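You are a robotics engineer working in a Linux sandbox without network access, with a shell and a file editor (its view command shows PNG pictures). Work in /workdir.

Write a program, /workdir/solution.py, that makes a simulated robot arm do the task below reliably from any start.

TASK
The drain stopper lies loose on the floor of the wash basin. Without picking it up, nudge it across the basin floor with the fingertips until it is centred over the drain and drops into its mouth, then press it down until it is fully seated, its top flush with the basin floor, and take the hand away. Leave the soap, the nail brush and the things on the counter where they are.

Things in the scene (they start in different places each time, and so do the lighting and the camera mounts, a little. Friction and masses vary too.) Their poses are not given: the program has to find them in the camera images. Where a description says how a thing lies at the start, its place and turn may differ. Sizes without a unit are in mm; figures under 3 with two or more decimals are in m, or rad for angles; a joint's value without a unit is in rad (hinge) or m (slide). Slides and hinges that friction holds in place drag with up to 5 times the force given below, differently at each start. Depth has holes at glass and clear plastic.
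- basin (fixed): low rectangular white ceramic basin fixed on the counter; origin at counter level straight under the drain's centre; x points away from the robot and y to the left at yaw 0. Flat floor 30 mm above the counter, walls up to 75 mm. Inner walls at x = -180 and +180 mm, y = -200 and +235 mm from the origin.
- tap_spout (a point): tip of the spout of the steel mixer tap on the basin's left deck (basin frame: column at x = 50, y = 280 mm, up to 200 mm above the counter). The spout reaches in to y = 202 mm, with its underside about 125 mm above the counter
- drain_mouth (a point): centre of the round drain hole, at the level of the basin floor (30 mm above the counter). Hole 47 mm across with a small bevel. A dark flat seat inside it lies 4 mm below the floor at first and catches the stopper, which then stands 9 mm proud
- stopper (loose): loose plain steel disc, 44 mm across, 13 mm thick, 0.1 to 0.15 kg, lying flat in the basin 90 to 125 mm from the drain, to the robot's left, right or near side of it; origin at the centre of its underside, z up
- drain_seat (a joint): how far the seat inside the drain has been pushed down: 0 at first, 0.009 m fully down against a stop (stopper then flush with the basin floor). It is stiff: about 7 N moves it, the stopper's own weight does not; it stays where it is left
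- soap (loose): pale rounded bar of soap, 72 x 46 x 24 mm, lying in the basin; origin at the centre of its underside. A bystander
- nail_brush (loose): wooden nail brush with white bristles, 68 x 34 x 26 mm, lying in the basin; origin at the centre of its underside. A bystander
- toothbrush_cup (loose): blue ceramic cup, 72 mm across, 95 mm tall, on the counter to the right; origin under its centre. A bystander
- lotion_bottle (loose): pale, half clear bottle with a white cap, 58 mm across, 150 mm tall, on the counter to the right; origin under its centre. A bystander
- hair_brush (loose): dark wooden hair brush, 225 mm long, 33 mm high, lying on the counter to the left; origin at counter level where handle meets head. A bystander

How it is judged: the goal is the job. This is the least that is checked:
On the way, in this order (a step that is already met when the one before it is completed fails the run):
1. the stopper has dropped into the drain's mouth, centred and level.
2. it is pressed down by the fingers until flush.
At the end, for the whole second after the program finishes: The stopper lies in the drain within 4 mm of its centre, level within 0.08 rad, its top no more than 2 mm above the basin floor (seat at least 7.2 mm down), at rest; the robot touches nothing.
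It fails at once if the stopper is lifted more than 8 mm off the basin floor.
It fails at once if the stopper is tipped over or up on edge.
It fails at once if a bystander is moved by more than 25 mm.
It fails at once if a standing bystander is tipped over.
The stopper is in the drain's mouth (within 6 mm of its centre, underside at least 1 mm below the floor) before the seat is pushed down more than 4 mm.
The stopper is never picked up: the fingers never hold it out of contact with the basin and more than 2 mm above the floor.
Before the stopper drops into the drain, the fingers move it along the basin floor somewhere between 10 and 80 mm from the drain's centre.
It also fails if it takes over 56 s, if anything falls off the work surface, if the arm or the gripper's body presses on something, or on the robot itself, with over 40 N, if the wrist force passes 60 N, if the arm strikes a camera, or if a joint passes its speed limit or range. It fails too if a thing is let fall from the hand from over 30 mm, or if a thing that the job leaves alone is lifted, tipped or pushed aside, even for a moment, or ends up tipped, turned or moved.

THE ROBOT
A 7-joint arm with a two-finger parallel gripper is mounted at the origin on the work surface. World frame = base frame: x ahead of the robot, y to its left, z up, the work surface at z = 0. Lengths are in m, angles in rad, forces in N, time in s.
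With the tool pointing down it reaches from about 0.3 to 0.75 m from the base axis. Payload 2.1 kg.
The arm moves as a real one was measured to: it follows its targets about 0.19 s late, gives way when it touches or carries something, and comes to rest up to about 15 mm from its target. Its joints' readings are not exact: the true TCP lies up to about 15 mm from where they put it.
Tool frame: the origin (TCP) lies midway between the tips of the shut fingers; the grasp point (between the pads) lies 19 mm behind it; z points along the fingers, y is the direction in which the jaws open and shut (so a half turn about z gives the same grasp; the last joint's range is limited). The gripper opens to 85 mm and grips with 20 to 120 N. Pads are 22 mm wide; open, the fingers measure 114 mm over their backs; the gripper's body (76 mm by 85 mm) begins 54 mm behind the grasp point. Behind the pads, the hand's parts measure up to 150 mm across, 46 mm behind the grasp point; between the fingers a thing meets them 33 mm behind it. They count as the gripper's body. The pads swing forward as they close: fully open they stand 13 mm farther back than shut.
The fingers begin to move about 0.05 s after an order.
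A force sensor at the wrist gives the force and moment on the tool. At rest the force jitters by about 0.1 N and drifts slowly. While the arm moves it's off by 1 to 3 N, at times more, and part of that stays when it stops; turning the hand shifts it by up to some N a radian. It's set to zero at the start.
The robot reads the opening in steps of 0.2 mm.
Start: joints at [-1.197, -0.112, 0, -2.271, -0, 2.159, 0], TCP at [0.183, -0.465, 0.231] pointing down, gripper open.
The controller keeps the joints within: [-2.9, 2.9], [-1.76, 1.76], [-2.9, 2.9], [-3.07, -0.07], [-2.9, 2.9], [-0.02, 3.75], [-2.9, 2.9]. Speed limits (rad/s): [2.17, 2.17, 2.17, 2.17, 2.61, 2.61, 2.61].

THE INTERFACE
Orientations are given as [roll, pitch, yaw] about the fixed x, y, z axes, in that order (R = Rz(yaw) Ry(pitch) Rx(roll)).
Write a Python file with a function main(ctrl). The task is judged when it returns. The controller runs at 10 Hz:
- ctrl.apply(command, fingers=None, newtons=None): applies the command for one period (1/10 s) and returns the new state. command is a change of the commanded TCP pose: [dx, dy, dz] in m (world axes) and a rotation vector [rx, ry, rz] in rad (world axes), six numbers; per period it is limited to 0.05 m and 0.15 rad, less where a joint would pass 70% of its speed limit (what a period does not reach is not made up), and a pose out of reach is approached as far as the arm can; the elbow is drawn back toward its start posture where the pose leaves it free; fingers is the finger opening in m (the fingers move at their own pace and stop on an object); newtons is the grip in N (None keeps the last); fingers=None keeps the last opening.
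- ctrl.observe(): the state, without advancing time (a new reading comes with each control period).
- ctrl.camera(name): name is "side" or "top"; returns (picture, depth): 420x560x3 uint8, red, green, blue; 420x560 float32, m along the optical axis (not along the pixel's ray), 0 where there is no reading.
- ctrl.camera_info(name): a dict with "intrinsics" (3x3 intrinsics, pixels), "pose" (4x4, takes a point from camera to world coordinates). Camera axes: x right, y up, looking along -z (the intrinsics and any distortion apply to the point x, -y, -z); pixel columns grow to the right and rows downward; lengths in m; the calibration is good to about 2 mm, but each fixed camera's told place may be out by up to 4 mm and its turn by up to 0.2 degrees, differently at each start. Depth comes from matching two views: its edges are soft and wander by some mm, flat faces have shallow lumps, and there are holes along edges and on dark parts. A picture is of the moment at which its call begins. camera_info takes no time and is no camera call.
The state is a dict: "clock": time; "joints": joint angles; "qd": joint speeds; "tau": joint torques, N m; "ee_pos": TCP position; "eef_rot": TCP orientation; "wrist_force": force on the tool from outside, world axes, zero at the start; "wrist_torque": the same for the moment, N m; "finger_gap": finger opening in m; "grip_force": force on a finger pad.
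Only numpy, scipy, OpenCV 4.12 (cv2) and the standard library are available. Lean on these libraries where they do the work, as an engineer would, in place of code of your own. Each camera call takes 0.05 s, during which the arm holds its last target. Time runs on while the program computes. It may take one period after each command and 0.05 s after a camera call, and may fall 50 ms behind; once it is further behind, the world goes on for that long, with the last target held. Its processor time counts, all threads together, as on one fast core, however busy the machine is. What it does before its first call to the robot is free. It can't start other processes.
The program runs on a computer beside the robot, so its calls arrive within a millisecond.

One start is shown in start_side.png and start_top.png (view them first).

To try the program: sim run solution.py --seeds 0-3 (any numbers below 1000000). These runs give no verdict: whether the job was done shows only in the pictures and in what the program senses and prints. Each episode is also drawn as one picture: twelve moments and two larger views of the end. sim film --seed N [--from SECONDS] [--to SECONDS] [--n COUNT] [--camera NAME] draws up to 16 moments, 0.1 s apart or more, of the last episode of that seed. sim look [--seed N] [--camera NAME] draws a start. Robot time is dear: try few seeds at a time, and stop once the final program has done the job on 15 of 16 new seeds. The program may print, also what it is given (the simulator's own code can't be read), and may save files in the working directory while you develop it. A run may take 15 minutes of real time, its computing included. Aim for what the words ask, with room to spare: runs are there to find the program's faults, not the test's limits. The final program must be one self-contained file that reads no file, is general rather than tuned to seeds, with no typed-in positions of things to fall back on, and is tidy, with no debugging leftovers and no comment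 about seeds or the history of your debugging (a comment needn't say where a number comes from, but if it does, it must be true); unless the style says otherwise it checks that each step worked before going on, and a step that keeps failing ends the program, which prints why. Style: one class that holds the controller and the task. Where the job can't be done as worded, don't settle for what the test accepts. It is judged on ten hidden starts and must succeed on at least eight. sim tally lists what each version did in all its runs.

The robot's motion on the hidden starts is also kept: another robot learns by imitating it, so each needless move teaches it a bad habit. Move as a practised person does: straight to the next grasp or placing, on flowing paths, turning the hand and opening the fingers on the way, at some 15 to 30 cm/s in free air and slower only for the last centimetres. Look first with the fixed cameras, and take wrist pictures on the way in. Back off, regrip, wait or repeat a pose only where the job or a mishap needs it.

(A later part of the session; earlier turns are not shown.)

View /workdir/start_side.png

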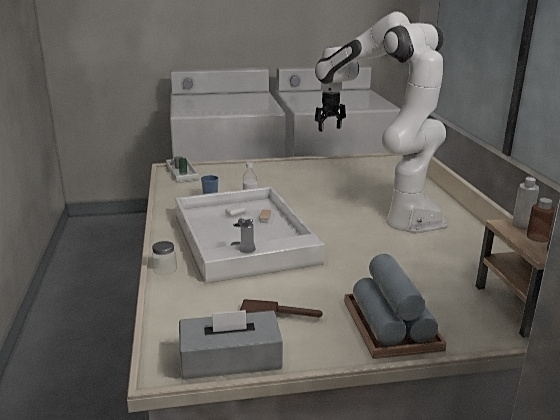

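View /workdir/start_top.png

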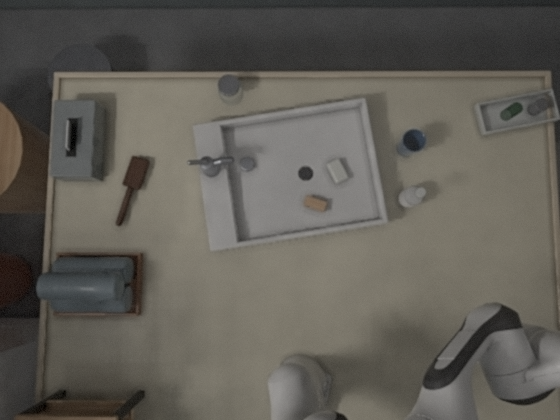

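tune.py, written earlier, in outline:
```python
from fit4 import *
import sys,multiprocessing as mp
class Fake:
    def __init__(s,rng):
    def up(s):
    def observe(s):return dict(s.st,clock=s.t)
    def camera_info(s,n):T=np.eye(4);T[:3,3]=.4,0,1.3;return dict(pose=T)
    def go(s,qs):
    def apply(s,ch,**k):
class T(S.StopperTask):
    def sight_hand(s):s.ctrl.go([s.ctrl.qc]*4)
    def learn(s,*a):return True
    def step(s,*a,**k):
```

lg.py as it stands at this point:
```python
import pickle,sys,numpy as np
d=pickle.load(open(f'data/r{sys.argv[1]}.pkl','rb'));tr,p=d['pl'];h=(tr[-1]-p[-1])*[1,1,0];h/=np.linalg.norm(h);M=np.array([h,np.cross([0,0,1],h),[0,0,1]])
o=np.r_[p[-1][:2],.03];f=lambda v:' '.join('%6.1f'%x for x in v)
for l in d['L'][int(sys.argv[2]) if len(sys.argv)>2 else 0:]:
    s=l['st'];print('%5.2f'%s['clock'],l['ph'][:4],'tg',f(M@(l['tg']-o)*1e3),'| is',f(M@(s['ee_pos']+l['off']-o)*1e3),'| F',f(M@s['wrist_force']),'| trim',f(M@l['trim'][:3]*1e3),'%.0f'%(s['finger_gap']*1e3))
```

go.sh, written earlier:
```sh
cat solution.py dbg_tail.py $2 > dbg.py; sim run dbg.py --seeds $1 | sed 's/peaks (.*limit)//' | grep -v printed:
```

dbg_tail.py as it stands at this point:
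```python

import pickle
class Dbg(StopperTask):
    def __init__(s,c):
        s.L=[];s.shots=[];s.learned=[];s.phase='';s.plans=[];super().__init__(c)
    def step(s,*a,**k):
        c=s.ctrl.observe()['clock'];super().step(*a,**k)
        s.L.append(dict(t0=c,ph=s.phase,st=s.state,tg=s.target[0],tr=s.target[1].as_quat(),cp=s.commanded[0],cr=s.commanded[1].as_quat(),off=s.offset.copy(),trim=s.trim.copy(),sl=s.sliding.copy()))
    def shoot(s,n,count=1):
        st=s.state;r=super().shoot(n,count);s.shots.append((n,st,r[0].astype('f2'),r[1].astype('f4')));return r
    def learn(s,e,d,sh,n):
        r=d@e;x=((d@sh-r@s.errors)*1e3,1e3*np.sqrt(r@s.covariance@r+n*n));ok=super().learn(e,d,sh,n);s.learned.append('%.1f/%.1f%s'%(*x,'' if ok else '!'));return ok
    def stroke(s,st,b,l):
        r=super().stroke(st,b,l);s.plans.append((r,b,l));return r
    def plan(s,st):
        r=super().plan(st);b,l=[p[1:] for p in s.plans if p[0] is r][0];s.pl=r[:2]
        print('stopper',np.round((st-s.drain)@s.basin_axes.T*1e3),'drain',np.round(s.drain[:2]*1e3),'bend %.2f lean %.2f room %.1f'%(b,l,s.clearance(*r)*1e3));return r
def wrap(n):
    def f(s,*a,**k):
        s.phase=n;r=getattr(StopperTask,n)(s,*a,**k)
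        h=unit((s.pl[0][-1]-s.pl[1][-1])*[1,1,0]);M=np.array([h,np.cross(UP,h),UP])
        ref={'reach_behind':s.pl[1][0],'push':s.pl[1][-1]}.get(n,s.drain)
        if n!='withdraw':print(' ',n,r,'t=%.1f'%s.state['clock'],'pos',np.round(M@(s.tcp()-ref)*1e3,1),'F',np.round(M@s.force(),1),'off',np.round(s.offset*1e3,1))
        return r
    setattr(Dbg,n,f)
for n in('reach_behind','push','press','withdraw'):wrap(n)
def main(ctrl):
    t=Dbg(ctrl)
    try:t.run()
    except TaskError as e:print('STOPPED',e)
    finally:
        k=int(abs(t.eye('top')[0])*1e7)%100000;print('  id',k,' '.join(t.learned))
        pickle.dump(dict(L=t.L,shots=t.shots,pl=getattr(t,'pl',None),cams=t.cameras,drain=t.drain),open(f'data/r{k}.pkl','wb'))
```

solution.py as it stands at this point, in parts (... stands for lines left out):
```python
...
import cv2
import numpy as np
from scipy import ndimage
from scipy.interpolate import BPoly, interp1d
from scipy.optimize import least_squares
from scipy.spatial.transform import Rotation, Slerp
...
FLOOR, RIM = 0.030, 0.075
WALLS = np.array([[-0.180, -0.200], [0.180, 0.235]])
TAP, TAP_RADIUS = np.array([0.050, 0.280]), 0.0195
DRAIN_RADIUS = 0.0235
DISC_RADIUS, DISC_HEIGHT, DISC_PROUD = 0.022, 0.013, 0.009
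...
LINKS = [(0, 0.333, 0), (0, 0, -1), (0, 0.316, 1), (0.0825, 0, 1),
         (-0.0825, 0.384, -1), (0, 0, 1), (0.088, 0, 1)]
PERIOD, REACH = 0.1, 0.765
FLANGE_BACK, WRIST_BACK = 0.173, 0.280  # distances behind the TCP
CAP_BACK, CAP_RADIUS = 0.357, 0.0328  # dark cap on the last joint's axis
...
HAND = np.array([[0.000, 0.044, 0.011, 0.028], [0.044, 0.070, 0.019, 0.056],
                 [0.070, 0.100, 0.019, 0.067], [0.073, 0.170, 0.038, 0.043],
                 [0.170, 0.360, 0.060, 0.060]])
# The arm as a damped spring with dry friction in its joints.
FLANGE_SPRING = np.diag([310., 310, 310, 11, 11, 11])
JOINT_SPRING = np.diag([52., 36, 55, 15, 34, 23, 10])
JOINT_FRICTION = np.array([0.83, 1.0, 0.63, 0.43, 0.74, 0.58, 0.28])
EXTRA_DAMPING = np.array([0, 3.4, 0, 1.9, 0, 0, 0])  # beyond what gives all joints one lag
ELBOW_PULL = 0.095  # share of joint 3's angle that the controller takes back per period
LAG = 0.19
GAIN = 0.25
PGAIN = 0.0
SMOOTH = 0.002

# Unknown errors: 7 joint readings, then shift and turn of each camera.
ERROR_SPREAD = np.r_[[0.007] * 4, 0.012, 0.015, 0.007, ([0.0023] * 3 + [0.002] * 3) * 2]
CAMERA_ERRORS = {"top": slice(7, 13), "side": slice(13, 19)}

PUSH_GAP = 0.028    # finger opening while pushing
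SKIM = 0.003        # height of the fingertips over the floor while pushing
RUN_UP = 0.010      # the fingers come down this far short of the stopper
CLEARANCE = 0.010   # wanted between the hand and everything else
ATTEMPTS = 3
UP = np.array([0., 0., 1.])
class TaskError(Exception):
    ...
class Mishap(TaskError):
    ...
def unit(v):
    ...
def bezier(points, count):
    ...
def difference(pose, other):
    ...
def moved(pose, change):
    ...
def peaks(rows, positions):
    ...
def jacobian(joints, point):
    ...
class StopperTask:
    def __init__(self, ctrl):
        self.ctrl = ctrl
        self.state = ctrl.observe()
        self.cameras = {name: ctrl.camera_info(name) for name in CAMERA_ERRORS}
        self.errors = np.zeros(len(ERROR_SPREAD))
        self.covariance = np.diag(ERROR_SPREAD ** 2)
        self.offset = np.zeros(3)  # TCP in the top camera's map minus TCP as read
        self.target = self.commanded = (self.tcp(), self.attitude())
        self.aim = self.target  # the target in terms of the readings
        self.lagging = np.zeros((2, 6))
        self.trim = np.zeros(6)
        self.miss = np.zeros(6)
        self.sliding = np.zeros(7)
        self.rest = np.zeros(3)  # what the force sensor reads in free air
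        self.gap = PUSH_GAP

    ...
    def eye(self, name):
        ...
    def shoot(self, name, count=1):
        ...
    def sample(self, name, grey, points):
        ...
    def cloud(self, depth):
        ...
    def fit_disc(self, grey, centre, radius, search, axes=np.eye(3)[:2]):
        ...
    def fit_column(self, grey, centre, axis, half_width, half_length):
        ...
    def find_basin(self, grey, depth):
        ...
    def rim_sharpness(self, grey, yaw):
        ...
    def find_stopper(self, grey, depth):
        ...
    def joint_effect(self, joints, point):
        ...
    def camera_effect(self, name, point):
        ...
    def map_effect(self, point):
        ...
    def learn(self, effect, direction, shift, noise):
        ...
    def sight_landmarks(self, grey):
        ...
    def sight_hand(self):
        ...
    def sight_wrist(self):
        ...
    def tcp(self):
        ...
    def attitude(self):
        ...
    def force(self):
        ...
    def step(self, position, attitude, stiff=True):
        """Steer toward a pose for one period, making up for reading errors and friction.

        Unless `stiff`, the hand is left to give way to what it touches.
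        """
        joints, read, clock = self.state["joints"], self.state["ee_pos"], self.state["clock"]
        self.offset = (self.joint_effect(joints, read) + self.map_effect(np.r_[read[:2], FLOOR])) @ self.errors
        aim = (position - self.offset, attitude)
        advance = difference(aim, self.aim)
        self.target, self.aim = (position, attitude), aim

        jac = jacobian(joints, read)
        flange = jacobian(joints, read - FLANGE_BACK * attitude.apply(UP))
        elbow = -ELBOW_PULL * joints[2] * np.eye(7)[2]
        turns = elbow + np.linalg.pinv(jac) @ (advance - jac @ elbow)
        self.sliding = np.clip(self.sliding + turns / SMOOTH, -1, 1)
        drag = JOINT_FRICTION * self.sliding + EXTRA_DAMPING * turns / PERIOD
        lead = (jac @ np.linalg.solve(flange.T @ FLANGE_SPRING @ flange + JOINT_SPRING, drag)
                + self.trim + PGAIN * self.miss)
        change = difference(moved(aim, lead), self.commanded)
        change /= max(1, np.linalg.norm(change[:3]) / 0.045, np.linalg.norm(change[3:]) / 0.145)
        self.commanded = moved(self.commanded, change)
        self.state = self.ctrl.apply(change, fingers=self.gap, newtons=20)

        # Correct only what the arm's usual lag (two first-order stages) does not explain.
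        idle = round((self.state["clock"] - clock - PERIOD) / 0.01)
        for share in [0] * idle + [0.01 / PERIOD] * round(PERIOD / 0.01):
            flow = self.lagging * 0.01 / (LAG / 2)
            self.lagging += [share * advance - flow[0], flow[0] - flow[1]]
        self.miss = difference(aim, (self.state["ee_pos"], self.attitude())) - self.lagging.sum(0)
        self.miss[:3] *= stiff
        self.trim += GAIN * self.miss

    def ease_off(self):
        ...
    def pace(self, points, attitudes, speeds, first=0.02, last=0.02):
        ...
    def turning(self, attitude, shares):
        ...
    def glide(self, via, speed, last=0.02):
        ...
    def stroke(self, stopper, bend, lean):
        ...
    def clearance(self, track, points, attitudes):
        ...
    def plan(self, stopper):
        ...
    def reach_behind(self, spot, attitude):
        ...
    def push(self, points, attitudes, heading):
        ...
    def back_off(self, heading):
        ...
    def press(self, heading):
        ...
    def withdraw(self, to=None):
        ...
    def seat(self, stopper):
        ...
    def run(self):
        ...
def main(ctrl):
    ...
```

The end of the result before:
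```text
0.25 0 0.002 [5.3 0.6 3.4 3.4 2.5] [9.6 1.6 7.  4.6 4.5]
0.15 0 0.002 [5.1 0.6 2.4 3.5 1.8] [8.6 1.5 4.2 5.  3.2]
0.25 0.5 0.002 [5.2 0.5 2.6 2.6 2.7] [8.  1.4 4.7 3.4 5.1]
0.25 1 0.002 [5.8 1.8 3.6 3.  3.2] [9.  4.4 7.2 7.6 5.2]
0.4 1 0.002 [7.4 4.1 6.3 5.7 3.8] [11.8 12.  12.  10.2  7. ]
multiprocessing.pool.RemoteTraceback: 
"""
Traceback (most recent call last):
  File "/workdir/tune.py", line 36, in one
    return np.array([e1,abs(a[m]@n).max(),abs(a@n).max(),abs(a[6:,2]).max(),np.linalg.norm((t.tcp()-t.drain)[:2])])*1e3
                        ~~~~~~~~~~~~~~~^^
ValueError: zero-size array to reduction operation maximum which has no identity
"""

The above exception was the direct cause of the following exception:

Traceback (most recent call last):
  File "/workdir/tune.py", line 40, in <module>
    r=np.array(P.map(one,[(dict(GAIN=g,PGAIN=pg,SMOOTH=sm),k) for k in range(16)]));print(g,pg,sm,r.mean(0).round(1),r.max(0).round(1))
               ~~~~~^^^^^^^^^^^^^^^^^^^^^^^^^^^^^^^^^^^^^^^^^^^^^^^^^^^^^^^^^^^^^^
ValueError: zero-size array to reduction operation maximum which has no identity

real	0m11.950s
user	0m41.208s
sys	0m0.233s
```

```bash
cd /workdir; python - <<'E'
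s=open('solution.py').read()
s=s.replace("        self.target, self.aim = (position, attitude), aim\n","        self.target, self.aim = (position, attitude), aim\n        span = self.ctrl.observe()[\"clock\"] - clock + PERIOD  # longer after a picture\n")
s=s.replace("EXTRA_DAMPING * turns / PERIOD","EXTRA_DAMPING * turns / span").replace("+ self.trim + PGAIN","+ LEAD * advance / span + self.trim + PGAIN").replace("LAG = 0.19","LAG = 0.1\nLEAD = 0.09")
i=s.index("        # Correct only what");j=s.index("        self.miss[:3] *=")
s=s[:i]+'''        # Correct only what the arm's usual lag does not explain.
        fade = np.exp(-span / LAG)
        self.lagging = fade * self.lagging + (1 - fade) * LAG * advance / span
        self.miss = difference(aim, (self.state["ee_pos"], self.attitude())) - self.lagging
'''+s[j:]
s=s.replace("np.zeros((2, 6))","np.zeros(6)")
open('solution.py','w').write(s)
s=open('tune.py').read()
s=s[:s.index("    for g,pg")]+'''    for c in[(.2,.3,.002,.09,.1),(.2,.3,.002,.09,.12),(.2,.3,.002,.09,.14),(.12,.3,.002,.09,.12),(.2,.6,.002,.09,.12),(.12,.6,.002,.09,.12),(.15,.4,.0007,.09,.12),(.15,.4,.005,.09,.12),(.15,.4,.002,.09,.12),(.15,.4,.002,.05,.16),(.15,.4,.002,0,.21),(.15,.4,.002,.13,.08)]:
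        r=np.array(P.map(one,[(dict(zip('GAIN PGAIN SMOOTH LEAD LAG'.split(),c)),k) for k in range(16)]));print(c,r.mean(0).round(1),r.max(0).round(1))
'''
open('tune.py','w').write(s)
E
OMP_NUM_THREADS=1 python tune.py
```

```text
(0.2, 0.3, 0.002, 0.09, 0.1) [6.9 0.4 2.9 3.  4.6] [9.3 0.8 5.4 4.2 6.8]
(0.2, 0.3, 0.002, 0.09, 0.12) [9.2 0.4 3.1 3.2 4.1] [12.2  0.9  5.4  4.5  6.2]
(0.2, 0.3, 0.002, 0.09, 0.14) [11.9  0.4  3.5  3.4  3.6] [15.9  1.3  6.1  4.6  5.8]
(0.12, 0.3, 0.002, 0.09, 0.12) [8.7 0.7 3.1 2.8 3.3] [11.5  1.3  4.8  4.   5.2]
(0.2, 0.6, 0.002, 0.09, 0.12) [9.  0.5 3.2 2.1 3.8] [12.1  1.   4.7  3.1  6.2]
(0.12, 0.6, 0.002, 0.09, 0.12) [8.4 0.8 3.1 1.8 3.2] [10.7  1.5  4.8  3.3  5.7]
(0.15, 0.4, 0.0007, 0.09, 0.12) [8.7 0.6 2.7 2.7 3.5] [11.   0.9  4.1  3.6  5.8]
(0.15, 0.4, 0.005, 0.09, 0.12) [9.2 0.6 3.3 3.1 4. ] [12.   1.2  5.2  3.9  5.7]
(0.15, 0.4, 0.002, 0.09, 0.12) [8.9 0.6 3.  2.8 3.5] [11.5  1.   4.9  3.7  5.6]
(0.15, 0.4, 0.002, 0.05, 0.16) [8.4 0.5 2.9 2.9 2.7] [11.3  0.8  4.3  4.   4.4]
(0.15, 0.4, 0.002, 0, 0.21) [9.  0.5 2.9 3.2 2.1] [11.7  1.2  4.6  4.3  4.8]
(0.15, 0.4, 0.002, 0.13, 0.08) [9.7 0.7 3.3 3.3 4.9] [12.4  1.2  5.4  4.6  7.6]
```

```bash
cd /workdir; cat > t2.py <<'E'
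from tune import *
o=T.step
def st(s,*a,**k):
    o(s,*a,**k)
    if s.state['clock']<4.6:print('%.2f'%s.state['clock'],(s.target[0]*1e3).round(),(s.tcp()*1e3).round(),(s.miss[:3]*1e3).round(1),(s.trim[:3]*1e3).round(1),s.sliding.round(1))
T.step=st
print(one((dict(GAIN=.15,PGAIN=.4,LEAD=.09,LAG=.1),2)))
E
python t2.py
```

```text
0.10 [ 186. -459.  232.] [ 182. -465.  231.] [1.4 1.8 0.7] [0.2 0.3 0.1] [ 1.  -1.   1.  -1.   0.4  0.6  1. ]
0.20 [ 190. -452.  232.] [ 184. -462.  229.] [2.8 3.6 2.7] [0.6 0.8 0.5] [ 1.  -1.   1.  -1.   0.8  1.   1. ]
0.30 [ 196. -440.  232.] [ 188. -454.  228.] [3.1 4.1 4.5] [1.1 1.4 1.2] [ 1. -1.  1. -1.  1.  1.  1.]
0.40 [ 205. -423.  233.] [ 196. -441.  228.] [2.  3.9 4.8] [1.4 2.  1.9] [ 1. -1.  1. -1.  1.  1.  1.]
0.50 [ 217. -401.  234.] [ 207. -423.  230.] [-0.5  2.7  3.6] [1.3 2.4 2.4] [ 1. -1.  1. -1.  1.  1.  1.]
0.60 [ 230. -377.  235.] [ 221. -400.  232.] [-3.4  0.3  1.6] [0.8 2.5 2.7] [ 1. -1.  1. -1.  1.  1.  1.]
0.70 [ 243. -352.  235.] [ 236. -373.  235.] [-5.7 -3.1 -0.3] [-0.1  2.   2.6] [ 1.  -1.   1.  -1.   1.   0.4  1. ]
0.80 [ 256. -328.  236.] [ 249. -346.  236.] [-6.2 -6.  -1.1] [-1.   1.1  2.5] [ 1. -1.  1. -1.  1. -1.  1.]
0.90 [ 269. -303.  236.] [ 261. -320.  236.] [-4.8 -7.3 -0.9] [-1.7  0.   2.3] [ 1. -1.  1. -1.  1. -1.  1.]
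1.00 [ 282. -278.  236.] [ 271. -295.  236.] [-1.9 -7.3 -0.2] [-2.  -1.1  2.3] [ 1. -1.  1. -1.  1. -1.  1.]
1.10 [ 296. -253.  236.] [ 282. -272.  235.] [ 0.4 -5.8  0.4] [-1.9 -2.   2.3] [ 1. -1.  1. -1.  1. -1.  1.]
1.20 [ 309. -229.  235.] [ 294. -250.  235.] [ 1.1 -3.8  0.6] [-1.8 -2.5  2.4] [ 1. -1.  1. -1.  1. -1.  1.]
1.30 [ 322. -204.  234.] [ 308. -226.  234.] [ 0.6 -2.3  0.6] [-1.7 -2.9  2.5] [ 1. -1.  1. -1.  1. -1.  1.]
1.40 [ 335. -179.  233.] [ 322. -202.  233.] [-0.4 -1.7  0.5] [-1.7 -3.1  2.6] [ 1. -1.  1. -1.  1. -1.  1.]
1.50 [ 348. -155.  231.] [ 336. -177.  232.] [-1.  -1.8  0.4] [-1.9 -3.4  2.6] [ 1.  -1.   1.  -1.   1.  -0.8  1. ]
1.60 [ 361. -130.  229.] [ 348. -152.  230.] [ 0.  -2.3  0.6] [-1.9 -3.7  2.7] [ 1. -1.  1. -1.  1.  1.  1.]
1.70 [ 374. -105.  226.] [ 358. -128.  228.] [ 3.1 -2.2  0.7] [-1.4 -4.1  2.8] [ 1.  1.  1. -0.  1.  1.  1.]
1.80 [387. -81. 222.] [ 370. -105.  225.] [ 4.7 -0.5 -0.1] [-0.7 -4.1  2.8] [1. 1. 1. 1. 1. 1. 1.]
1.90 [400. -57. 217.] [384. -82. 222.] [ 3.6  1.4 -1.1] [-0.2 -3.9  2.7] [1. 1. 1. 1. 1. 1. 1.]
2.00 [413. -33. 211.] [399. -59. 218.] [ 1.1  2.4 -1.8] [-0.  -3.6  2.4] [1. 1. 1. 1. 1. 1. 1.]
2.10 [426.  -9. 203.] [415. -34. 212.] [-1.4  1.5 -1.8] [-0.2 -3.3  2.1] [1.  1.  1.  1.  0.7 1.  1. ]
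2.20 [438.  14. 194.] [428.  -8. 204.] [-2.7 -1.2 -1.5] [-0.6 -3.5  1.9] [ 1.  1.  1.  1. -1.  1.  1.]
2.30 [450.  37. 182.] [440.  16. 194.] [-2.1 -1.8 -1.3] [-0.9 -3.8  1.7] [ 1.  1.  1.  1. -1.  1.  1.]
2.40 [461.  57. 166.] [451.  36. 182.] [-1.1 -0.5 -1.7] [-1.1 -3.9  1.5] [ 1.  1.  1.  1. -1.  1.  1.]
2.55 [473.  80. 135.] [465.  64. 159.] [-0.7 -0.1 -4.6] [-1.2 -3.9  0.8] [ 1.  1.  1.  1. -1.  1.  1.]
2.70 [478.  89. 106.] [476.  84. 129.] [-2.4 -2.7 -4.1] [-1.6 -4.3  0.2] [ 1.  1. -1. -1. -1.  1.  1.]
2.85 [479.  91.  83.] [479.  93.  95.] [-1.6 -4.5  3.8] [-1.8 -5.   0.7] [ 1.  1. -1. -1. -1.  1.  1.]
3.00 [479.  91.  66.] [477.  90.  66.] [ 1.9  0.  11.9] [-1.5 -5.   2.5] [ 1.  1. -1. -1. -1.  1.  1.]
3.15 [479.  91.  55.] [475.  85.  50.] [ 4.2  5.2 13.2] [-0.9 -4.2  4.5] [ 1.  1. -1. -1. -1.  1.  1.]
3.30 [479.  91.  47.] [475.  85.  45.] [3.6 5.7 7.9] [-0.4 -3.3  5.7] [ 1.   1.  -1.  -0.7 -1.   1.   1. ]
3.40 [479.  91.  44.] [476.  87.  44.] [2.9 3.7 3.5] [ 0.1 -2.8  6.2] [ 1.   1.  -1.  -0.6 -1.   1.   1. ]
3.50 [479.  91.  41.] [476.  90.  44.] [2.6 1.1 0.2] [ 0.5 -2.6  6.2] [ 1.   1.  -1.  -0.5 -0.4  1.   0.6]
3.60 [479.  91.  38.] [476.  91.  43.] [ 2.5 -0.4 -1.8] [ 0.9 -2.6  6. ] [ 1.   1.  -1.  -0.5  0.6  1.  -0.1]
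3.70 [479.  91.  36.] [476.  91.  41.] [ 2.5 -0.4 -2.4] [ 1.2 -2.7  5.6] [ 1.   1.  -1.  -0.4  1.   1.  -0.9]
3.80 [479.  91.  33.] [476.  90.  38.] [ 2.6  0.7 -1.9] [ 1.6 -2.6  5.3] [ 1.   1.  -1.  -0.3  1.   1.  -1. ]
3.90 [479.  91.  31.] [477.  89.  34.] [ 2.4  1.9 -0.8] [ 2.  -2.3  5.2] [ 1.   1.  -1.  -0.2  1.   1.  -1. ]
4.00 [479.  91.  28.] [477.  88.  30.] [1.9 2.4 0.1] [ 2.3 -1.9  5.2] [ 1.  1. -1. -0.  1.  1. -1.]
4.10 [479.  88.  33.] [477.  88.  28.] [0.2 0.1 3.2] [ 2.3 -1.9  5.7] [ 1. -1. -1.  1.  1. -1. -1.]
4.20 [479.  86.  33.] [480.  88.  29.] [-1.1 -0.3  3.3] [ 2.1 -2.   6.2] [ 1.  -1.  -1.   0.   1.  -0.2 -1. ]
4.30 [479.  83.  33.] [482.  86.  31.] [-2.8 -0.4  1.5] [ 1.7 -2.   6.4] [ 1.  -1.  -1.  -0.9  1.   0.6 -1. ]
4.40 [479.  81.  33.] [483.  82.  34.] [-3.7  0.6 -0.8] [ 1.2 -1.9  6.3] [ 1. -1. -1. -1.  1.  1. -1.]
4.50 [479.  75.  33.] [482.  78.  35.] [-3.   1.1 -2.3] [ 0.7 -1.8  6. ] [ 1. -1. -1. -1.  1.  1. -1.]
[6.8646 0.639  3.6333 2.1043 2.9206]
```

```bash
cd /workdir; python - <<'E'
s=open('solution.py').read()
s=s.replace("        self.miss[:3] *= stiff\n","        self.miss /= 1 + (np.linalg.norm(self.lagging[:3]) / LAG / FADE) ** 2\n        self.miss[:3] *= stiff\n").replace("LEAD = 0.09","LEAD = 0.09\nFADE = 0.08")
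open('solution.py','w').write(s)
s=open('tune.py').read()
s=s[:s.index("    for c in[")]+'''    for c in[(g,p,.001,l,L,f) for g,p in[(.2,.6)] for l,L in[(0,.17),(0,.19),(.04,.13),(.04,.15),(.08,.1)] for f in(.05,.1)]:
        r=np.array(P.map(one,[(dict(zip('GAIN PGAIN SMOOTH LEAD LAG FADE'.split(),c)),k) for k in range(16)]));print(c,r.mean(0).round(1),r.max(0).round(1))
'''
open('tune.py','w').write(s)
E
OMP_NUM_THREADS=1 python tune.py
```

```text
(0.2, 0.6, 0.001, 0, 0.17, 0.05) [2.6 0.4 1.3 2.7 2. ] [4.9 1.  2.3 3.6 4. ]
(0.2, 0.6, 0.001, 0, 0.17, 0.1) [2.5 0.5 1.8 2.7 2.5] [4.6 1.  3.2 3.5 4.1]
(0.2, 0.6, 0.001, 0, 0.19, 0.05) [2.4 0.5 1.5 2.9 2. ] [4.6 1.1 2.3 3.7 4.3]
(0.2, 0.6, 0.001, 0, 0.19, 0.1) [2.9 0.4 2.  2.8 2.4] [4.4 1.  3.2 3.6 4.1]
(0.2, 0.6, 0.001, 0.04, 0.13, 0.05) [3.1 0.4 1.3 2.5 2. ] [6.1 1.  1.9 3.3 3.5]
(0.2, 0.6, 0.001, 0.04, 0.13, 0.1) [3.1 0.5 1.7 2.6 2.9] [5.7 0.9 2.6 3.3 5.3]
(0.2, 0.6, 0.001, 0.04, 0.15, 0.05) [2.7 0.5 1.5 2.6 1.9] [5.4 1.  2.5 3.5 3.3]
(0.2, 0.6, 0.001, 0.04, 0.15, 0.1) [3.1 0.5 2.1 2.6 2.6] [4.1 0.9 2.9 3.4 4.6]
(0.2, 0.6, 0.001, 0.08, 0.1, 0.05) [4.9 0.5 1.4 2.5 2.8] [6.8 1.1 2.  3.3 4.5]
(0.2, 0.6, 0.001, 0.08, 0.1, 0.1) [4.4 0.5 1.9 2.5 3.7] [5.7 0.8 2.9 3.6 5.8]
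```

```bash
cd /workdir; python - <<'E'
s=open('solution.py').read()
i=s.index("LAG = 0.1");j=s.index("\n# Unknown errors")
s=s[:i]+"LAG = 0.18\nP_GAIN, I_GAIN = 0.5, 0.2\nFADE_SPEED = 0.06  # feedback fades above this speed, where it would only wind up\n"+s[j:]
s=s.replace("LEAD * advance / span + ","").replace("PGAIN","P_GAIN").replace("+= GAIN","+= I_GAIN").replace("/ FADE)","/ FADE_SPEED)").replace("SMOOTH","0.001")
open('solution.py','w').write(s)
s=open('dbg_tail.py').read()
s=s.replace("'push','press'","'push','back_off','press'").replace("'push':s.pl[1][-1]","'push':s.pl[1][-1],'back_off':s.pl[1][-1]")
open('dbg_tail.py','w').write(s)
E
sh go.sh 3,22,33,46
```

```text
seed 3: ran (12.5 s, 0.2 s of it while the program computed)
  : {'wrist_N': 22.31, 'joint_speed': 0.39}
    stopper [-120.   68.] drain [585.  45.] bend -0.60 lean 0.00 room 13.0
      reach_behind None t=4.7 pos [ 0.7  0.6 -3.4] F [-4.2 -2.5  8.2] off [-7.5 -1.2 -3.8]
      push None t=8.0 pos [ 2.1 -1.2 -0.4] F [-2.7 -0.5  0.8] off [-6.9  1.  -3.9]
      back_off None t=8.4 pos [-2.7 -1.5 -1.6] F [-0.4 -0.6 -0.1] off [-6.9  1.  -3.9]
      press None t=10.2 pos [-0.8  0.5 -0.2] F [-3.5 -0.  20.5] off [-6.9  1.1 -4.2]
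    The stopper is seated flush in the drain.
      id 97426 1.2/7.0 1.2/4.7 0.1/4.6 -0.4/2.8 4.4/3.6 1.3/2.0 0.6/1.0 -0.0/1.1 -0.2/1.3 0.7/1.3 0.8/0.9 -0.3/1.0 -0.3/1.2 0.2/1.3 0.4/1.8 0.5/1.1 -0.3/1.2 0.3/0.9 -0.1/0.9 -0.0/1.1 -0.4/1.1 0.2/0.9 -0.2/0.8
seed 22: ran (12.9 s, 0.1 s of it while the program computed)
  : {'wrist_N': 23.07, 'joint_speed': 0.29}
    stopper [  6. 145.] drain [613.  20.] bend -0.15 lean 0.30 room 15.5
      reach_behind None t=5.0 pos [-0.1  0.  -3.4] F [ 1.5 -7.2 10. ] off [-9.   3.7 -3.3]
      push None t=8.4 pos [2.3 0.6 1.3] F [-3.1  0.2  0. ] off [-8.3  3.1 -3.8]
      back_off None t=8.7 pos [-1.1  1.1  1.3] F [ 0.2 -0.3  0.2] off [-8.3  3.1 -3.8]
      press None t=10.6 pos [ 0.7 -0.8  0.5] F [-0.1 -3.8 21.1] off [-8.1  3.3 -3.9]
    The stopper is seated flush in the drain.
      id 16067 0.9/7.0 0.5/2.2 0.2/4.7 -1.6/5.2 1.6/2.5 3.8/2.8 2.1/2.0 0.6/1.0 -0.3/1.1 0.2/1.2 0.7/1.4 0.5/0.9 -0.4/1.0 0.4/1.1 0.4/3.2 0.2/1.1 11.1/1.2! 0.6/0.9 0.7/0.8 -0.0/1.1 10.8/1.2! 0.7/0.8 0.4/0.8
seed 33: ran (11.06 s, 0.06 s of it while the program computed)
  : {'wrist_N': 21.92, 'joint_speed': 0.32}
    stopper [-51. -24.] drain [572.  50.] bend 0.00 lean 0.00 room 22.7
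      reach_behind None t=4.5 pos [ 0.8  0.  -3.7] F [-3.1 -0.3 11.8] off [-10.7   3.8  -4.4]
      push None t=6.6 pos [ 1.3 -0.3 -0.3] F [-2.6  0.1  0.6] off [-10.5   3.9  -3.8]
      back_off None t=7.0 pos [-3.3 -0.2 -1.1] F [ 0.1 -0.  -0.7] off [-10.5   3.9  -3.8]
      press None t=8.8 pos [-0.4  0.9  0.1] F [-3.3  1.1 20.8] off [-10.5   4.   -4. ]
    The stopper is seated flush in the drain.
      id 61742 1.6/7.0 0.3/2.2 0.8/4.7 -0.8/1.4 -2.0/4.6 0.9/2.5 3.8/2.8 2.0/1.9 -0.3/1.0 -0.1/1.1 -0.1/1.2 2.9/1.4 -0.5/0.9 -0.8/1.0 -1.5/1.2 1.4/1.3 0.7/2.1 -1.2/1.1 7.0/1.1! 0.0/0.9 -0.0/0.9 -0.4/1.1 6.3/1.1! 0.2/0.8 0.2/0.8
seed 46: ran (12.65 s, 0.05 s of it while the program computed)
  : {'wrist_N': 22.41, 'joint_speed': 0.28}
    stopper [ -68. -101.] drain [631.  31.] bend 0.00 lean 0.00 room 15.7
      reach_behind None t=5.0 pos [ 0.3 -1.3 -3. ] F [-1.8  4.4  4.8] off [-8.   4.3 -4.4]
      push None t=8.1 pos [ 1.2 -0.9 -0.7] F [-3.  -0.4 -0.1] off [-8.7  2.5 -4.8]
      back_off None t=8.4 pos [-2.1 -0.2 -1.5] F [ 0.1 -0.   0. ] off [-8.7  2.5 -4.8]
      press None t=10.3 pos [ 0.2  1.3 -0.4] F [-2.   3.5 20.6] off [-8.8  2.2 -4.9]
    The stopper is seated flush in the drain.
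      id 82239 1.6/7.0 -0.3/2.2 1.9/4.7 -1.8/5.0 0.4/2.4 2.5/2.3 1.8/2.0 0.1/1.0 0.3/1.0 -0.1/1.2 0.4/1.4 0.3/0.9 0.1/1.0 -0.2/1.2 0.7/1.3 -0.0/2.6 0.2/1.2 0.0/1.1 1.1/1.0 0.1/0.9 -0.4/1.1 -0.1/1.1 0.5/0.9 0.0/0.9
seed 3 drawn, picture: /workdir/pics/film_18_3.png
seed 22 drawn, picture: /workdir/pics/film_18_22.png
seed 33 drawn, picture: /workdir/pics/film_18_33.png
seed 46 drawn, picture: /workdir/pics/film_18_46.png
4 run
```

```bash
cd /workdir; python lg.py 16067 24; python lg.py 97426 64 | head -26
```

View /workdir/pics/film_18_22.png

```text
 2.80 reac tg  -19.1  -67.5  173.4 | is   16.1  -98.8  182.8 | F   -0.6   -0.2    0.0 | trim   -1.3    0.9    0.7 28
 2.90 reac tg  -38.9  -49.4  165.3 | is   -4.1  -80.0  177.0 | F   -0.4    0.5    0.2 | trim   -1.3    0.8    0.7 28
 3.00 reac tg  -58.5  -31.9  155.6 | is  -24.3  -61.9  170.2 | F   -0.3   -0.9   -0.1 | trim   -1.3    0.8    0.7 28
 3.10 reac tg  -77.6  -15.3  143.6 | is  -43.5  -44.4  161.8 | F    0.2   -0.2    0.1 | trim   -1.3    0.8    0.7 28
 3.20 reac tg  -95.8   -0.0  129.0 | is  -62.7  -27.3  151.7 | F   -0.9   -0.4    0.1 | trim   -1.3    0.8    0.7 28
 3.35 reac tg -118.5   17.3  103.1 | is  -91.9   -5.8  132.4 | F   -1.9    0.7   -0.2 | trim   -1.3    0.8    0.6 28
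 3.50 reac tg -132.5   26.2   77.6 | is -116.6    6.0  106.6 | F   -0.1    0.3   -0.5 | trim   -1.2    0.7    0.6 28
 3.65 reac tg -139.9   29.2   56.1 | is -131.2   21.0   82.9 | F   -0.3    0.3    0.1 | trim   -1.1    0.7    0.6 28
 3.80 reac tg -144.7   30.6   40.0 | is -139.8   28.3   58.2 | F   -0.0    0.1   -0.8 | trim   -1.0    0.5    0.7 28
 3.95 reac tg -148.0   31.7   28.9 | is -145.0   29.6   39.4 | F   -0.4    0.4   -0.3 | trim   -0.8    0.5    1.0 28
 4.10 reac tg -150.2   32.4   21.3 | is -149.5   30.3   27.5 | F    0.2    0.1   -0.0 | trim   -0.5    0.4    1.5 28
 4.20 reac tg -151.3   32.7   17.6 | is -151.1   30.8   22.4 | F   -0.2   -0.2    0.1 | trim   -0.2    0.5    2.1 28
 4.30 reac tg -152.2   33.0   14.7 | is -151.9   31.2   18.4 | F   -0.3   -0.1   -0.0 | trim    0.1    0.6    2.6 28
 4.40 reac tg -152.9   33.2   12.2 | is -152.2   31.7   15.6 | F   -0.1   -0.2   -0.1 | trim    0.3    0.7    3.1 28
 4.50 reac tg -153.6   33.4    9.8 | is -152.5   32.1   13.6 | F   -0.3   -0.2   -0.0 | trim    0.4    0.8    3.3 28
 4.60 reac tg -154.3   33.6    7.4 | is -152.9   32.5   11.9 | F   -0.1   -0.1    0.1 | trim    0.4    0.8    3.4 28
 4.70 reac tg -155.0   33.8    5.0 | is -153.4   32.8   10.0 | F    0.0    0.1    0.3 | trim    0.4    0.9    3.4 28
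 4.80 reac tg -155.7   34.1    2.6 | is -153.8   33.0    7.6 | F   -0.5   -0.1    0.4 | trim    0.3    1.0    3.3 28
 4.90 reac tg -156.5   34.3    0.2 | is -154.4   33.2    4.9 | F   -0.4    0.0    0.2 | trim    0.1    1.1    3.3 28
 5.00 reac tg -157.2   34.5   -2.1 | is -154.8   33.7    2.9 | F    1.5   -7.2   10.0 | trim   -0.0    1.2    3.1 28
 5.10 push tg -152.3   33.0    6.3 | is -154.9   34.0    3.4 | F    1.7   -4.6    7.3 | trim    0.1    1.1    3.2 28
 5.20 push tg -149.9   32.3    6.3 | is -154.5   33.6    4.0 | F   -0.6   -0.3   -0.1 | trim    0.4    1.1    3.4 28
 5.30 push tg -147.5   31.5    6.3 | is -152.4   33.2    4.8 | F   -0.5   -0.0   -0.3 | trim    0.6    1.0    3.5 28
 5.40 push tg -145.1   30.8    6.3 | is -149.0   32.6    5.3 | F   -0.2    0.1    0.2 | trim    0.7    0.9    3.6 28
 5.50 push tg -140.0   28.9    6.3 | is -145.7   31.9    5.5 | F   -0.9    0.2    0.2 | trim    0.6    0.7    3.7 28
 5.60 push tg -134.3   26.8    6.3 | is -142.5   30.5    5.4 | F   -0.7    0.1    0.3 | trim    0.6    0.6    3.8 28
 5.70 push tg -126.7   24.2    6.3 | is -138.1   28.5    5.5 | F   -0.7   -0.0    0.1 | trim    0.7    0.6    3.8 28
 5.80 push tg -119.1   21.8    6.1 | is -131.7   26.2    5.5 | F   -0.9   -0.1   -0.0 | trim    0.8    0.5    3.9 28
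 5.90 push tg -111.5   19.4    5.8 | is -123.3   23.8    5.3 | F   -0.3    0.4    0.1 | trim    0.7    0.5    4.0 28
 6.00 push tg -103.8   17.2    5.6 | is -115.1   21.5    5.3 | F   -0.8   -0.6   -0.0 | trim    0.6    0.5    4.0 28
 6.10 push tg  -96.1   15.1    5.4 | is -107.2   19.2    5.2 | F   -0.2   -0.9   -0.3 | trim    0.4    0.5    4.1 28
 6.20 push tg  -88.3   13.1    5.1 | is -100.2   17.1    5.0 | F   -0.2    0.1   -0.2 | trim    0.3    0.5    4.1 28
 6.30 push tg  -80.5   11.3    4.9 | is  -93.6   15.2    4.9 | F   -0.4    0.2    0.7 | trim    0.2    0.5    4.1 28
 6.40 push tg  -72.7    9.6    4.6 | is  -86.7   13.5    4.7 | F   -0.5   -0.4   -0.2 | trim    0.2    0.4    4.1 28
 6.50 push tg  -64.9    8.0    4.4 | is  -79.2   11.8    4.5 | F   -1.0   -0.3   -0.0 | trim    0.2    0.4    4.1 28
 6.60 push tg  -57.0    6.6    4.1 | is  -71.1   10.3    4.3 | F   -0.3    0.4    0.3 | trim    0.3    0.3    4.2 28
 6.70 push tg  -49.1    5.2    3.9 | is  -62.8    8.9    4.0 | F   -0.7    0.2    0.1 | trim    0.2    0.3    4.2 28
 6.80 push tg  -41.3    4.1    3.6 | is  -54.6    7.7    3.7 | F   -0.1   -0.5    0.2 | trim    0.2    0.2    4.2 28
 6.95 push tg  -30.6    2.7    3.3 | is  -43.7    5.7    3.3 | F   -0.4    0.5    0.2 | trim    0.2    0.1    4.2 28
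 7.10 push tg  -22.5    1.8    3.1 | is  -33.7    3.6    2.9 | F   -0.2   -0.1    0.1 | trim    0.2    0.1    4.3 28
 7.25 push tg  -16.4    1.2    3.0 | is  -25.2    2.2    2.7 | F   -0.3   -0.1   -0.2 | trim    0.2    0.1    4.3 28
 7.40 push tg  -11.3    0.8    3.0 | is  -18.1    1.2    2.6 | F   -0.3    0.0    0.0 | trim    0.1    0.1    4.3 28
 7.50 push tg   -8.5    0.6    3.0 | is  -14.3    0.9    2.8 | F   -0.4   -0.1    0.3 | trim    0.1    0.1    4.4 28
 7.60 push tg   -6.1    0.4    3.0 | is  -10.7    0.6    3.1 | F   -0.5   -0.2    0.3 | trim   -0.0    0.2    4.4 28
 7.70 push tg   -3.8    0.2    3.0 | is   -7.1    0.3    3.4 | F   -0.4    0.0    0.3 | trim   -0.3    0.3    4.3 28
 7.80 push tg   -1.4    0.1    3.0 | is   -4.0    0.0    3.4 | F   -0.3   -0.0    0.1 | trim   -0.7    0.3    4.2 28
 7.90 push tg    0.8    0.0    3.0 | is   -1.8   -0.2    3.4 | F    0.0   -0.1    0.3 | trim   -1.0    0.4    4.1 28
 8.00 push tg    2.9   -0.0    3.0 | is   -0.2   -0.4    3.3 | F   -0.4   -0.1    0.2 | trim   -1.1    0.5    4.1 28
 8.10 push tg    5.0   -0.0    3.0 | is    0.9   -0.5    3.3 | F   -0.6    0.0    0.2 | trim   -1.1    0.6    4.0 28
 8.20 push tg    7.1    0.0    3.0 | is    1.4   -0.2    3.6 | F   -1.4    0.2   -0.2 | trim   -1.1    0.6    4.0 28
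 8.30 push tg    9.2   -0.0    3.0 | is    2.0    0.3    3.9 | F   -2.0    0.7   -0.2 | trim   -1.1    0.6    4.0 28
 8.40 push tg   11.3   -0.0    3.0 | is    2.3    0.6    4.3 | F   -3.1    0.2    0.0 | trim   -1.1    0.6    4.0 28
 8.50 back tg    0.3    0.6    4.3 | is    2.4    0.7    4.3 | F   -3.3    0.0   -0.0 | trim   -1.2    0.6    4.0 28
 8.60 back tg   -1.7    0.6    4.3 | is    1.3    0.9    4.3 | F   -0.2   -0.3   -0.0 | trim   -1.3    0.6    4.0 28
 8.70 back tg   -3.7    0.6    4.3 | is   -1.1    1.1    4.3 | F    0.2   -0.3    0.2 | trim   -1.3    0.5    4.0 28
 8.80 pres tg   -3.8    0.6    8.8 | is   -4.2    1.3    4.2 | F   -0.1    0.2    0.1 | trim   -0.9    0.4    4.2 28
 8.90 pres tg   -1.7    0.6   17.0 | is   -6.6    1.3    4.9 | F   -0.2   -0.2   -0.4 | trim   -0.3    0.3    4.7 28
 9.00 pres tg    4.2    0.5   23.7 | is   -5.7    0.4    9.0 | F   -0.6    0.4   -1.1 | trim    0.2    0.3    5.2 28
 9.10 pres tg   12.5    0.3   26.9 | is   -0.5   -0.1   16.9 | F   -0.1   -0.1   -0.1 | trim    0.5    0.4    5.4 28
 9.20 pres tg   21.3    0.1   25.4 | is    7.2    0.1   25.4 | F   -1.1    0.0    1.0 | trim    0.7    0.4    5.1 22
 9.30 pres tg   27.0    0.0   18.8 | is   16.3    2.3   29.8 | F   -0.4    0.4    0.5 | trim    0.6    0.2    4.3 7
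 9.40 pres tg   28.0    0.0   13.2 | is   24.7    1.6   27.7 | F    0.4    0.2    1.2 | trim    0.2    0.1    3.4 0
 9.50 pres tg   28.0   -0.0   13.0 | is   30.3   -0.3   21.1 | F    0.5    0.7    0.6 | trim   -0.9    0.1    2.6 0
 9.60 pres tg   28.0   -0.0   10.0 | is   31.6   -1.6   13.5 | F    0.2   -0.3   -0.2 | trim   -1.9    0.4    2.8 0
 9.70 pres tg   28.0   -0.0    7.0 | is   30.5   -1.3    9.5 | F    0.8   -1.3    6.3 | trim   -2.5    0.7    3.2 -0
 9.80 pres tg   28.1   -1.0    2.0 | is   29.1   -0.3    9.6 | F    1.1   -0.9    1.9 | trim   -2.5    0.7    3.2 -0
 9.90 pres tg   28.1   -1.0   -1.0 | is   28.5   -0.3    9.4 | F    1.3   -2.3    5.9 | trim   -2.7    0.6    2.5 -0
10.00 pres tg   28.5   -2.5   -6.0 | is   28.6   -0.4    9.3 | F    1.2   -2.5    8.1 | trim   -2.7    0.6    2.5 -0
10.10 pres tg   28.8   -4.1  -11.0 | is   28.5   -0.4    8.9 | F    1.0   -2.7   11.4 | trim   -2.7    0.6    2.5 -0
10.20 pres tg   29.0   -5.8  -16.0 | is   28.6   -0.5    7.7 | F    0.6   -2.0   11.4 | trim   -2.7    0.6    2.5 -0
10.30 pres tg   29.1   -7.1  -21.0 | is   28.6   -0.6    5.6 | F    0.9   -1.5   11.9 | trim   -2.7    0.6    2.5 -0
10.40 pres tg   29.3   -8.2  -26.0 | is   28.6   -0.7    2.4 | F    0.5   -0.9   11.6 | trim   -2.7    0.6    2.5 -0
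10.50 pres tg   29.2   -9.0  -31.0 | is   28.6   -0.7    0.5 | F   -0.2   -4.1   21.6 | trim   -2.7    0.6    2.5 -0
10.60 pres tg   28.9  -11.4  -36.0 | is   28.6   -0.8    0.5 | F   -0.1   -3.8   21.1 | trim   -2.7    0.6    2.5 -0
10.70 with tg   28.6   -0.8    5.1 | is   28.6   -0.8    0.5 | F   -0.1   -2.8   19.2 | trim   -2.7    0.6    2.7 -0
10.80 with tg   28.6   -0.8   14.5 | is   28.5   -1.6    1.2 | F    0.3    0.2    0.9 | trim   -2.7    0.7    3.2 0
10.90 with tg   28.6   -0.8   29.0 | is   27.8   -5.7    3.6 | F   -0.1   -1.2   -1.3 | trim   -2.6    1.0    3.7 0
11.00 with tg   28.6   -0.8   48.5 | is   27.6   -6.3   13.3 | F    0.2   -0.4   -1.5 | trim   -2.6    1.2    4.1 0
11.10 with tg   28.6   -0.8   71.8 | is   27.7   -4.9   30.3 | F   -0.6    0.2   -1.1 | trim   -2.6    1.3    4.3 0
11.20 with tg   28.6   -0.8   91.4 | is   27.7   -3.8   52.6 | F   -0.8    0.3   -0.8 | trim   -2.5    1.3    4.4 0
11.30 with tg   28.6   -0.8  106.1 | is   27.7   -2.7   77.4 | F    0.0   -0.3    0.1 | trim   -2.5    1.4    4.3 0
11.40 with tg   28.6   -0.8  115.6 | is   27.8   -1.1   99.7 | F    0.1    0.1    1.5 | trim   -2.5    1.4    4.0 0
11.50 with tg   28.6   -0.8  120.4 | is   27.9   -0.2  115.5 | F   -0.2    0.1    0.5 | trim   -2.5    1.4    3.3 0
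11.60 with tg   28.6   -0.8  120.5 | is   27.7   -0.1  123.5 | F   -0.4   -0.1    0.7 | trim   -2.4    1.3    2.0 0
 7.40 push tg   -4.8    0.9    3.0 | is   -8.6    4.0    2.9 | F   -0.4    0.2   -0.5 | trim   -0.3   -0.8    2.8 28
 7.50 push tg   -2.3    0.5    3.0 | is   -6.4    2.4    2.9 | F    0.1   -0.0   -0.2 | trim   -0.5   -0.9    2.8 28
 7.60 push tg    0.1    0.0    3.0 | is   -4.3    0.4    2.7 | F   -0.5   -0.2   -0.0 | trim   -0.5   -0.8    2.9 28
 7.70 push tg    2.2    0.0    3.0 | is   -2.0   -0.9    2.7 | F   -0.4   -0.3   -0.3 | trim   -0.5   -0.6    2.9 28
 7.80 push tg    4.3   -0.0    3.0 | is    0.3   -1.4    2.7 | F   -0.7   -0.6   -0.0 | trim   -0.5   -0.3    3.0 28
 7.90 push tg    6.4   -0.0    3.0 | is    2.1   -1.2    2.6 | F   -2.0   -0.5    0.8 | trim   -0.5   -0.3    3.0 28
 8.00 push tg    8.5    0.0    3.0 | is    2.1   -1.2    2.6 | F   -2.7   -0.5    0.8 | trim   -0.5   -0.3    3.0 28
 8.10 back tg    0.1   -1.2    2.6 | is    2.3   -1.3    2.6 | F   -2.9   -0.5    1.0 | trim   -0.6   -0.2    2.9 28
 8.20 back tg   -1.9   -1.2    2.6 | is    1.8   -1.4    2.3 | F   -0.7   -0.4    0.5 | trim   -0.8   -0.2    3.0 28
 8.30 back tg   -3.9   -1.2    2.6 | is    0.3   -1.4    2.0 | F   -0.3    0.1    0.2 | trim   -1.1   -0.2    3.1 28
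 8.40 back tg   -5.9   -1.2    2.6 | is   -2.7   -1.5    1.4 | F   -0.4   -0.6   -0.1 | trim   -1.1   -0.1    3.3 28
 8.50 pres tg   -6.0   -1.2    7.1 | is   -5.9   -1.6    1.4 | F   -0.6   -0.1   -0.5 | trim   -0.8   -0.0    3.7 28
 8.60 pres tg   -3.7   -1.1   15.3 | is   -7.3   -1.6    3.1 | F   -0.6    0.1   -0.9 | trim   -0.4    0.0    4.2 28
 8.70 pres tg    2.1   -0.9   22.1 | is   -6.9   -1.7    8.1 | F   -0.8    0.1   -1.0 | trim    0.0    0.1    4.6 28
 8.80 pres tg   10.2   -0.6   25.8 | is   -2.8   -1.7   16.5 | F   -1.3    0.1   -0.3 | trim    0.4    0.1    4.6 28
 8.90 pres tg   19.1   -0.3   25.7 | is    5.2   -1.4   24.7 | F   -0.3   -0.5   -0.3 | trim    0.5    0.2    4.3 22
 9.00 pres tg   26.1   -0.1   20.4 | is   14.5   -1.0   29.9 | F    0.1   -0.4    0.5 | trim    0.5    0.3    3.6 7
 9.10 pres tg   27.9   -0.0   14.1 | is   23.9   -1.2   29.5 | F    0.9    0.0    0.9 | trim    0.0    0.4    2.5 0
 9.20 pres tg   28.0    0.0   13.0 | is   28.4   -1.3   22.8 | F    0.4   -0.2    0.4 | trim   -0.8    0.5    1.6 0
 9.30 pres tg   28.0    0.0   10.0 | is   28.5   -0.1   13.9 | F   -0.1   -0.2   -0.0 | trim   -1.3    0.6    1.8 0
 9.40 pres tg   28.0    0.0    7.0 | is   27.6    0.6    8.4 | F   -2.7    0.2    8.4 | trim   -1.5    0.5    2.3 0
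 9.50 pres tg   26.4    0.2    2.0 | is   27.5    0.5    8.5 | F   -1.6   -0.1    4.9 | trim   -1.5    0.5    2.3 0
 9.60 pres tg   25.4    0.2   -3.0 | is   27.5    0.5    8.3 | F   -3.7    0.2   10.1 | trim   -1.5    0.5    2.3 0
 9.70 pres tg   23.3    0.4   -8.0 | is   27.5    0.5    7.9 | F   -3.4    0.0   10.8 | trim   -1.5    0.5    2.3 0
 9.80 pres tg   21.4    0.5  -13.0 | is   27.4    0.5    6.7 | F   -2.2    0.1   11.0 | trim   -1.5    0.5    2.3 0
 9.90 pres tg   20.1    0.7  -18.0 | is   27.3    0.6    4.9 | F   -0.9   -0.2   11.1 | trim   -1.5    0.5    2.3 0
```

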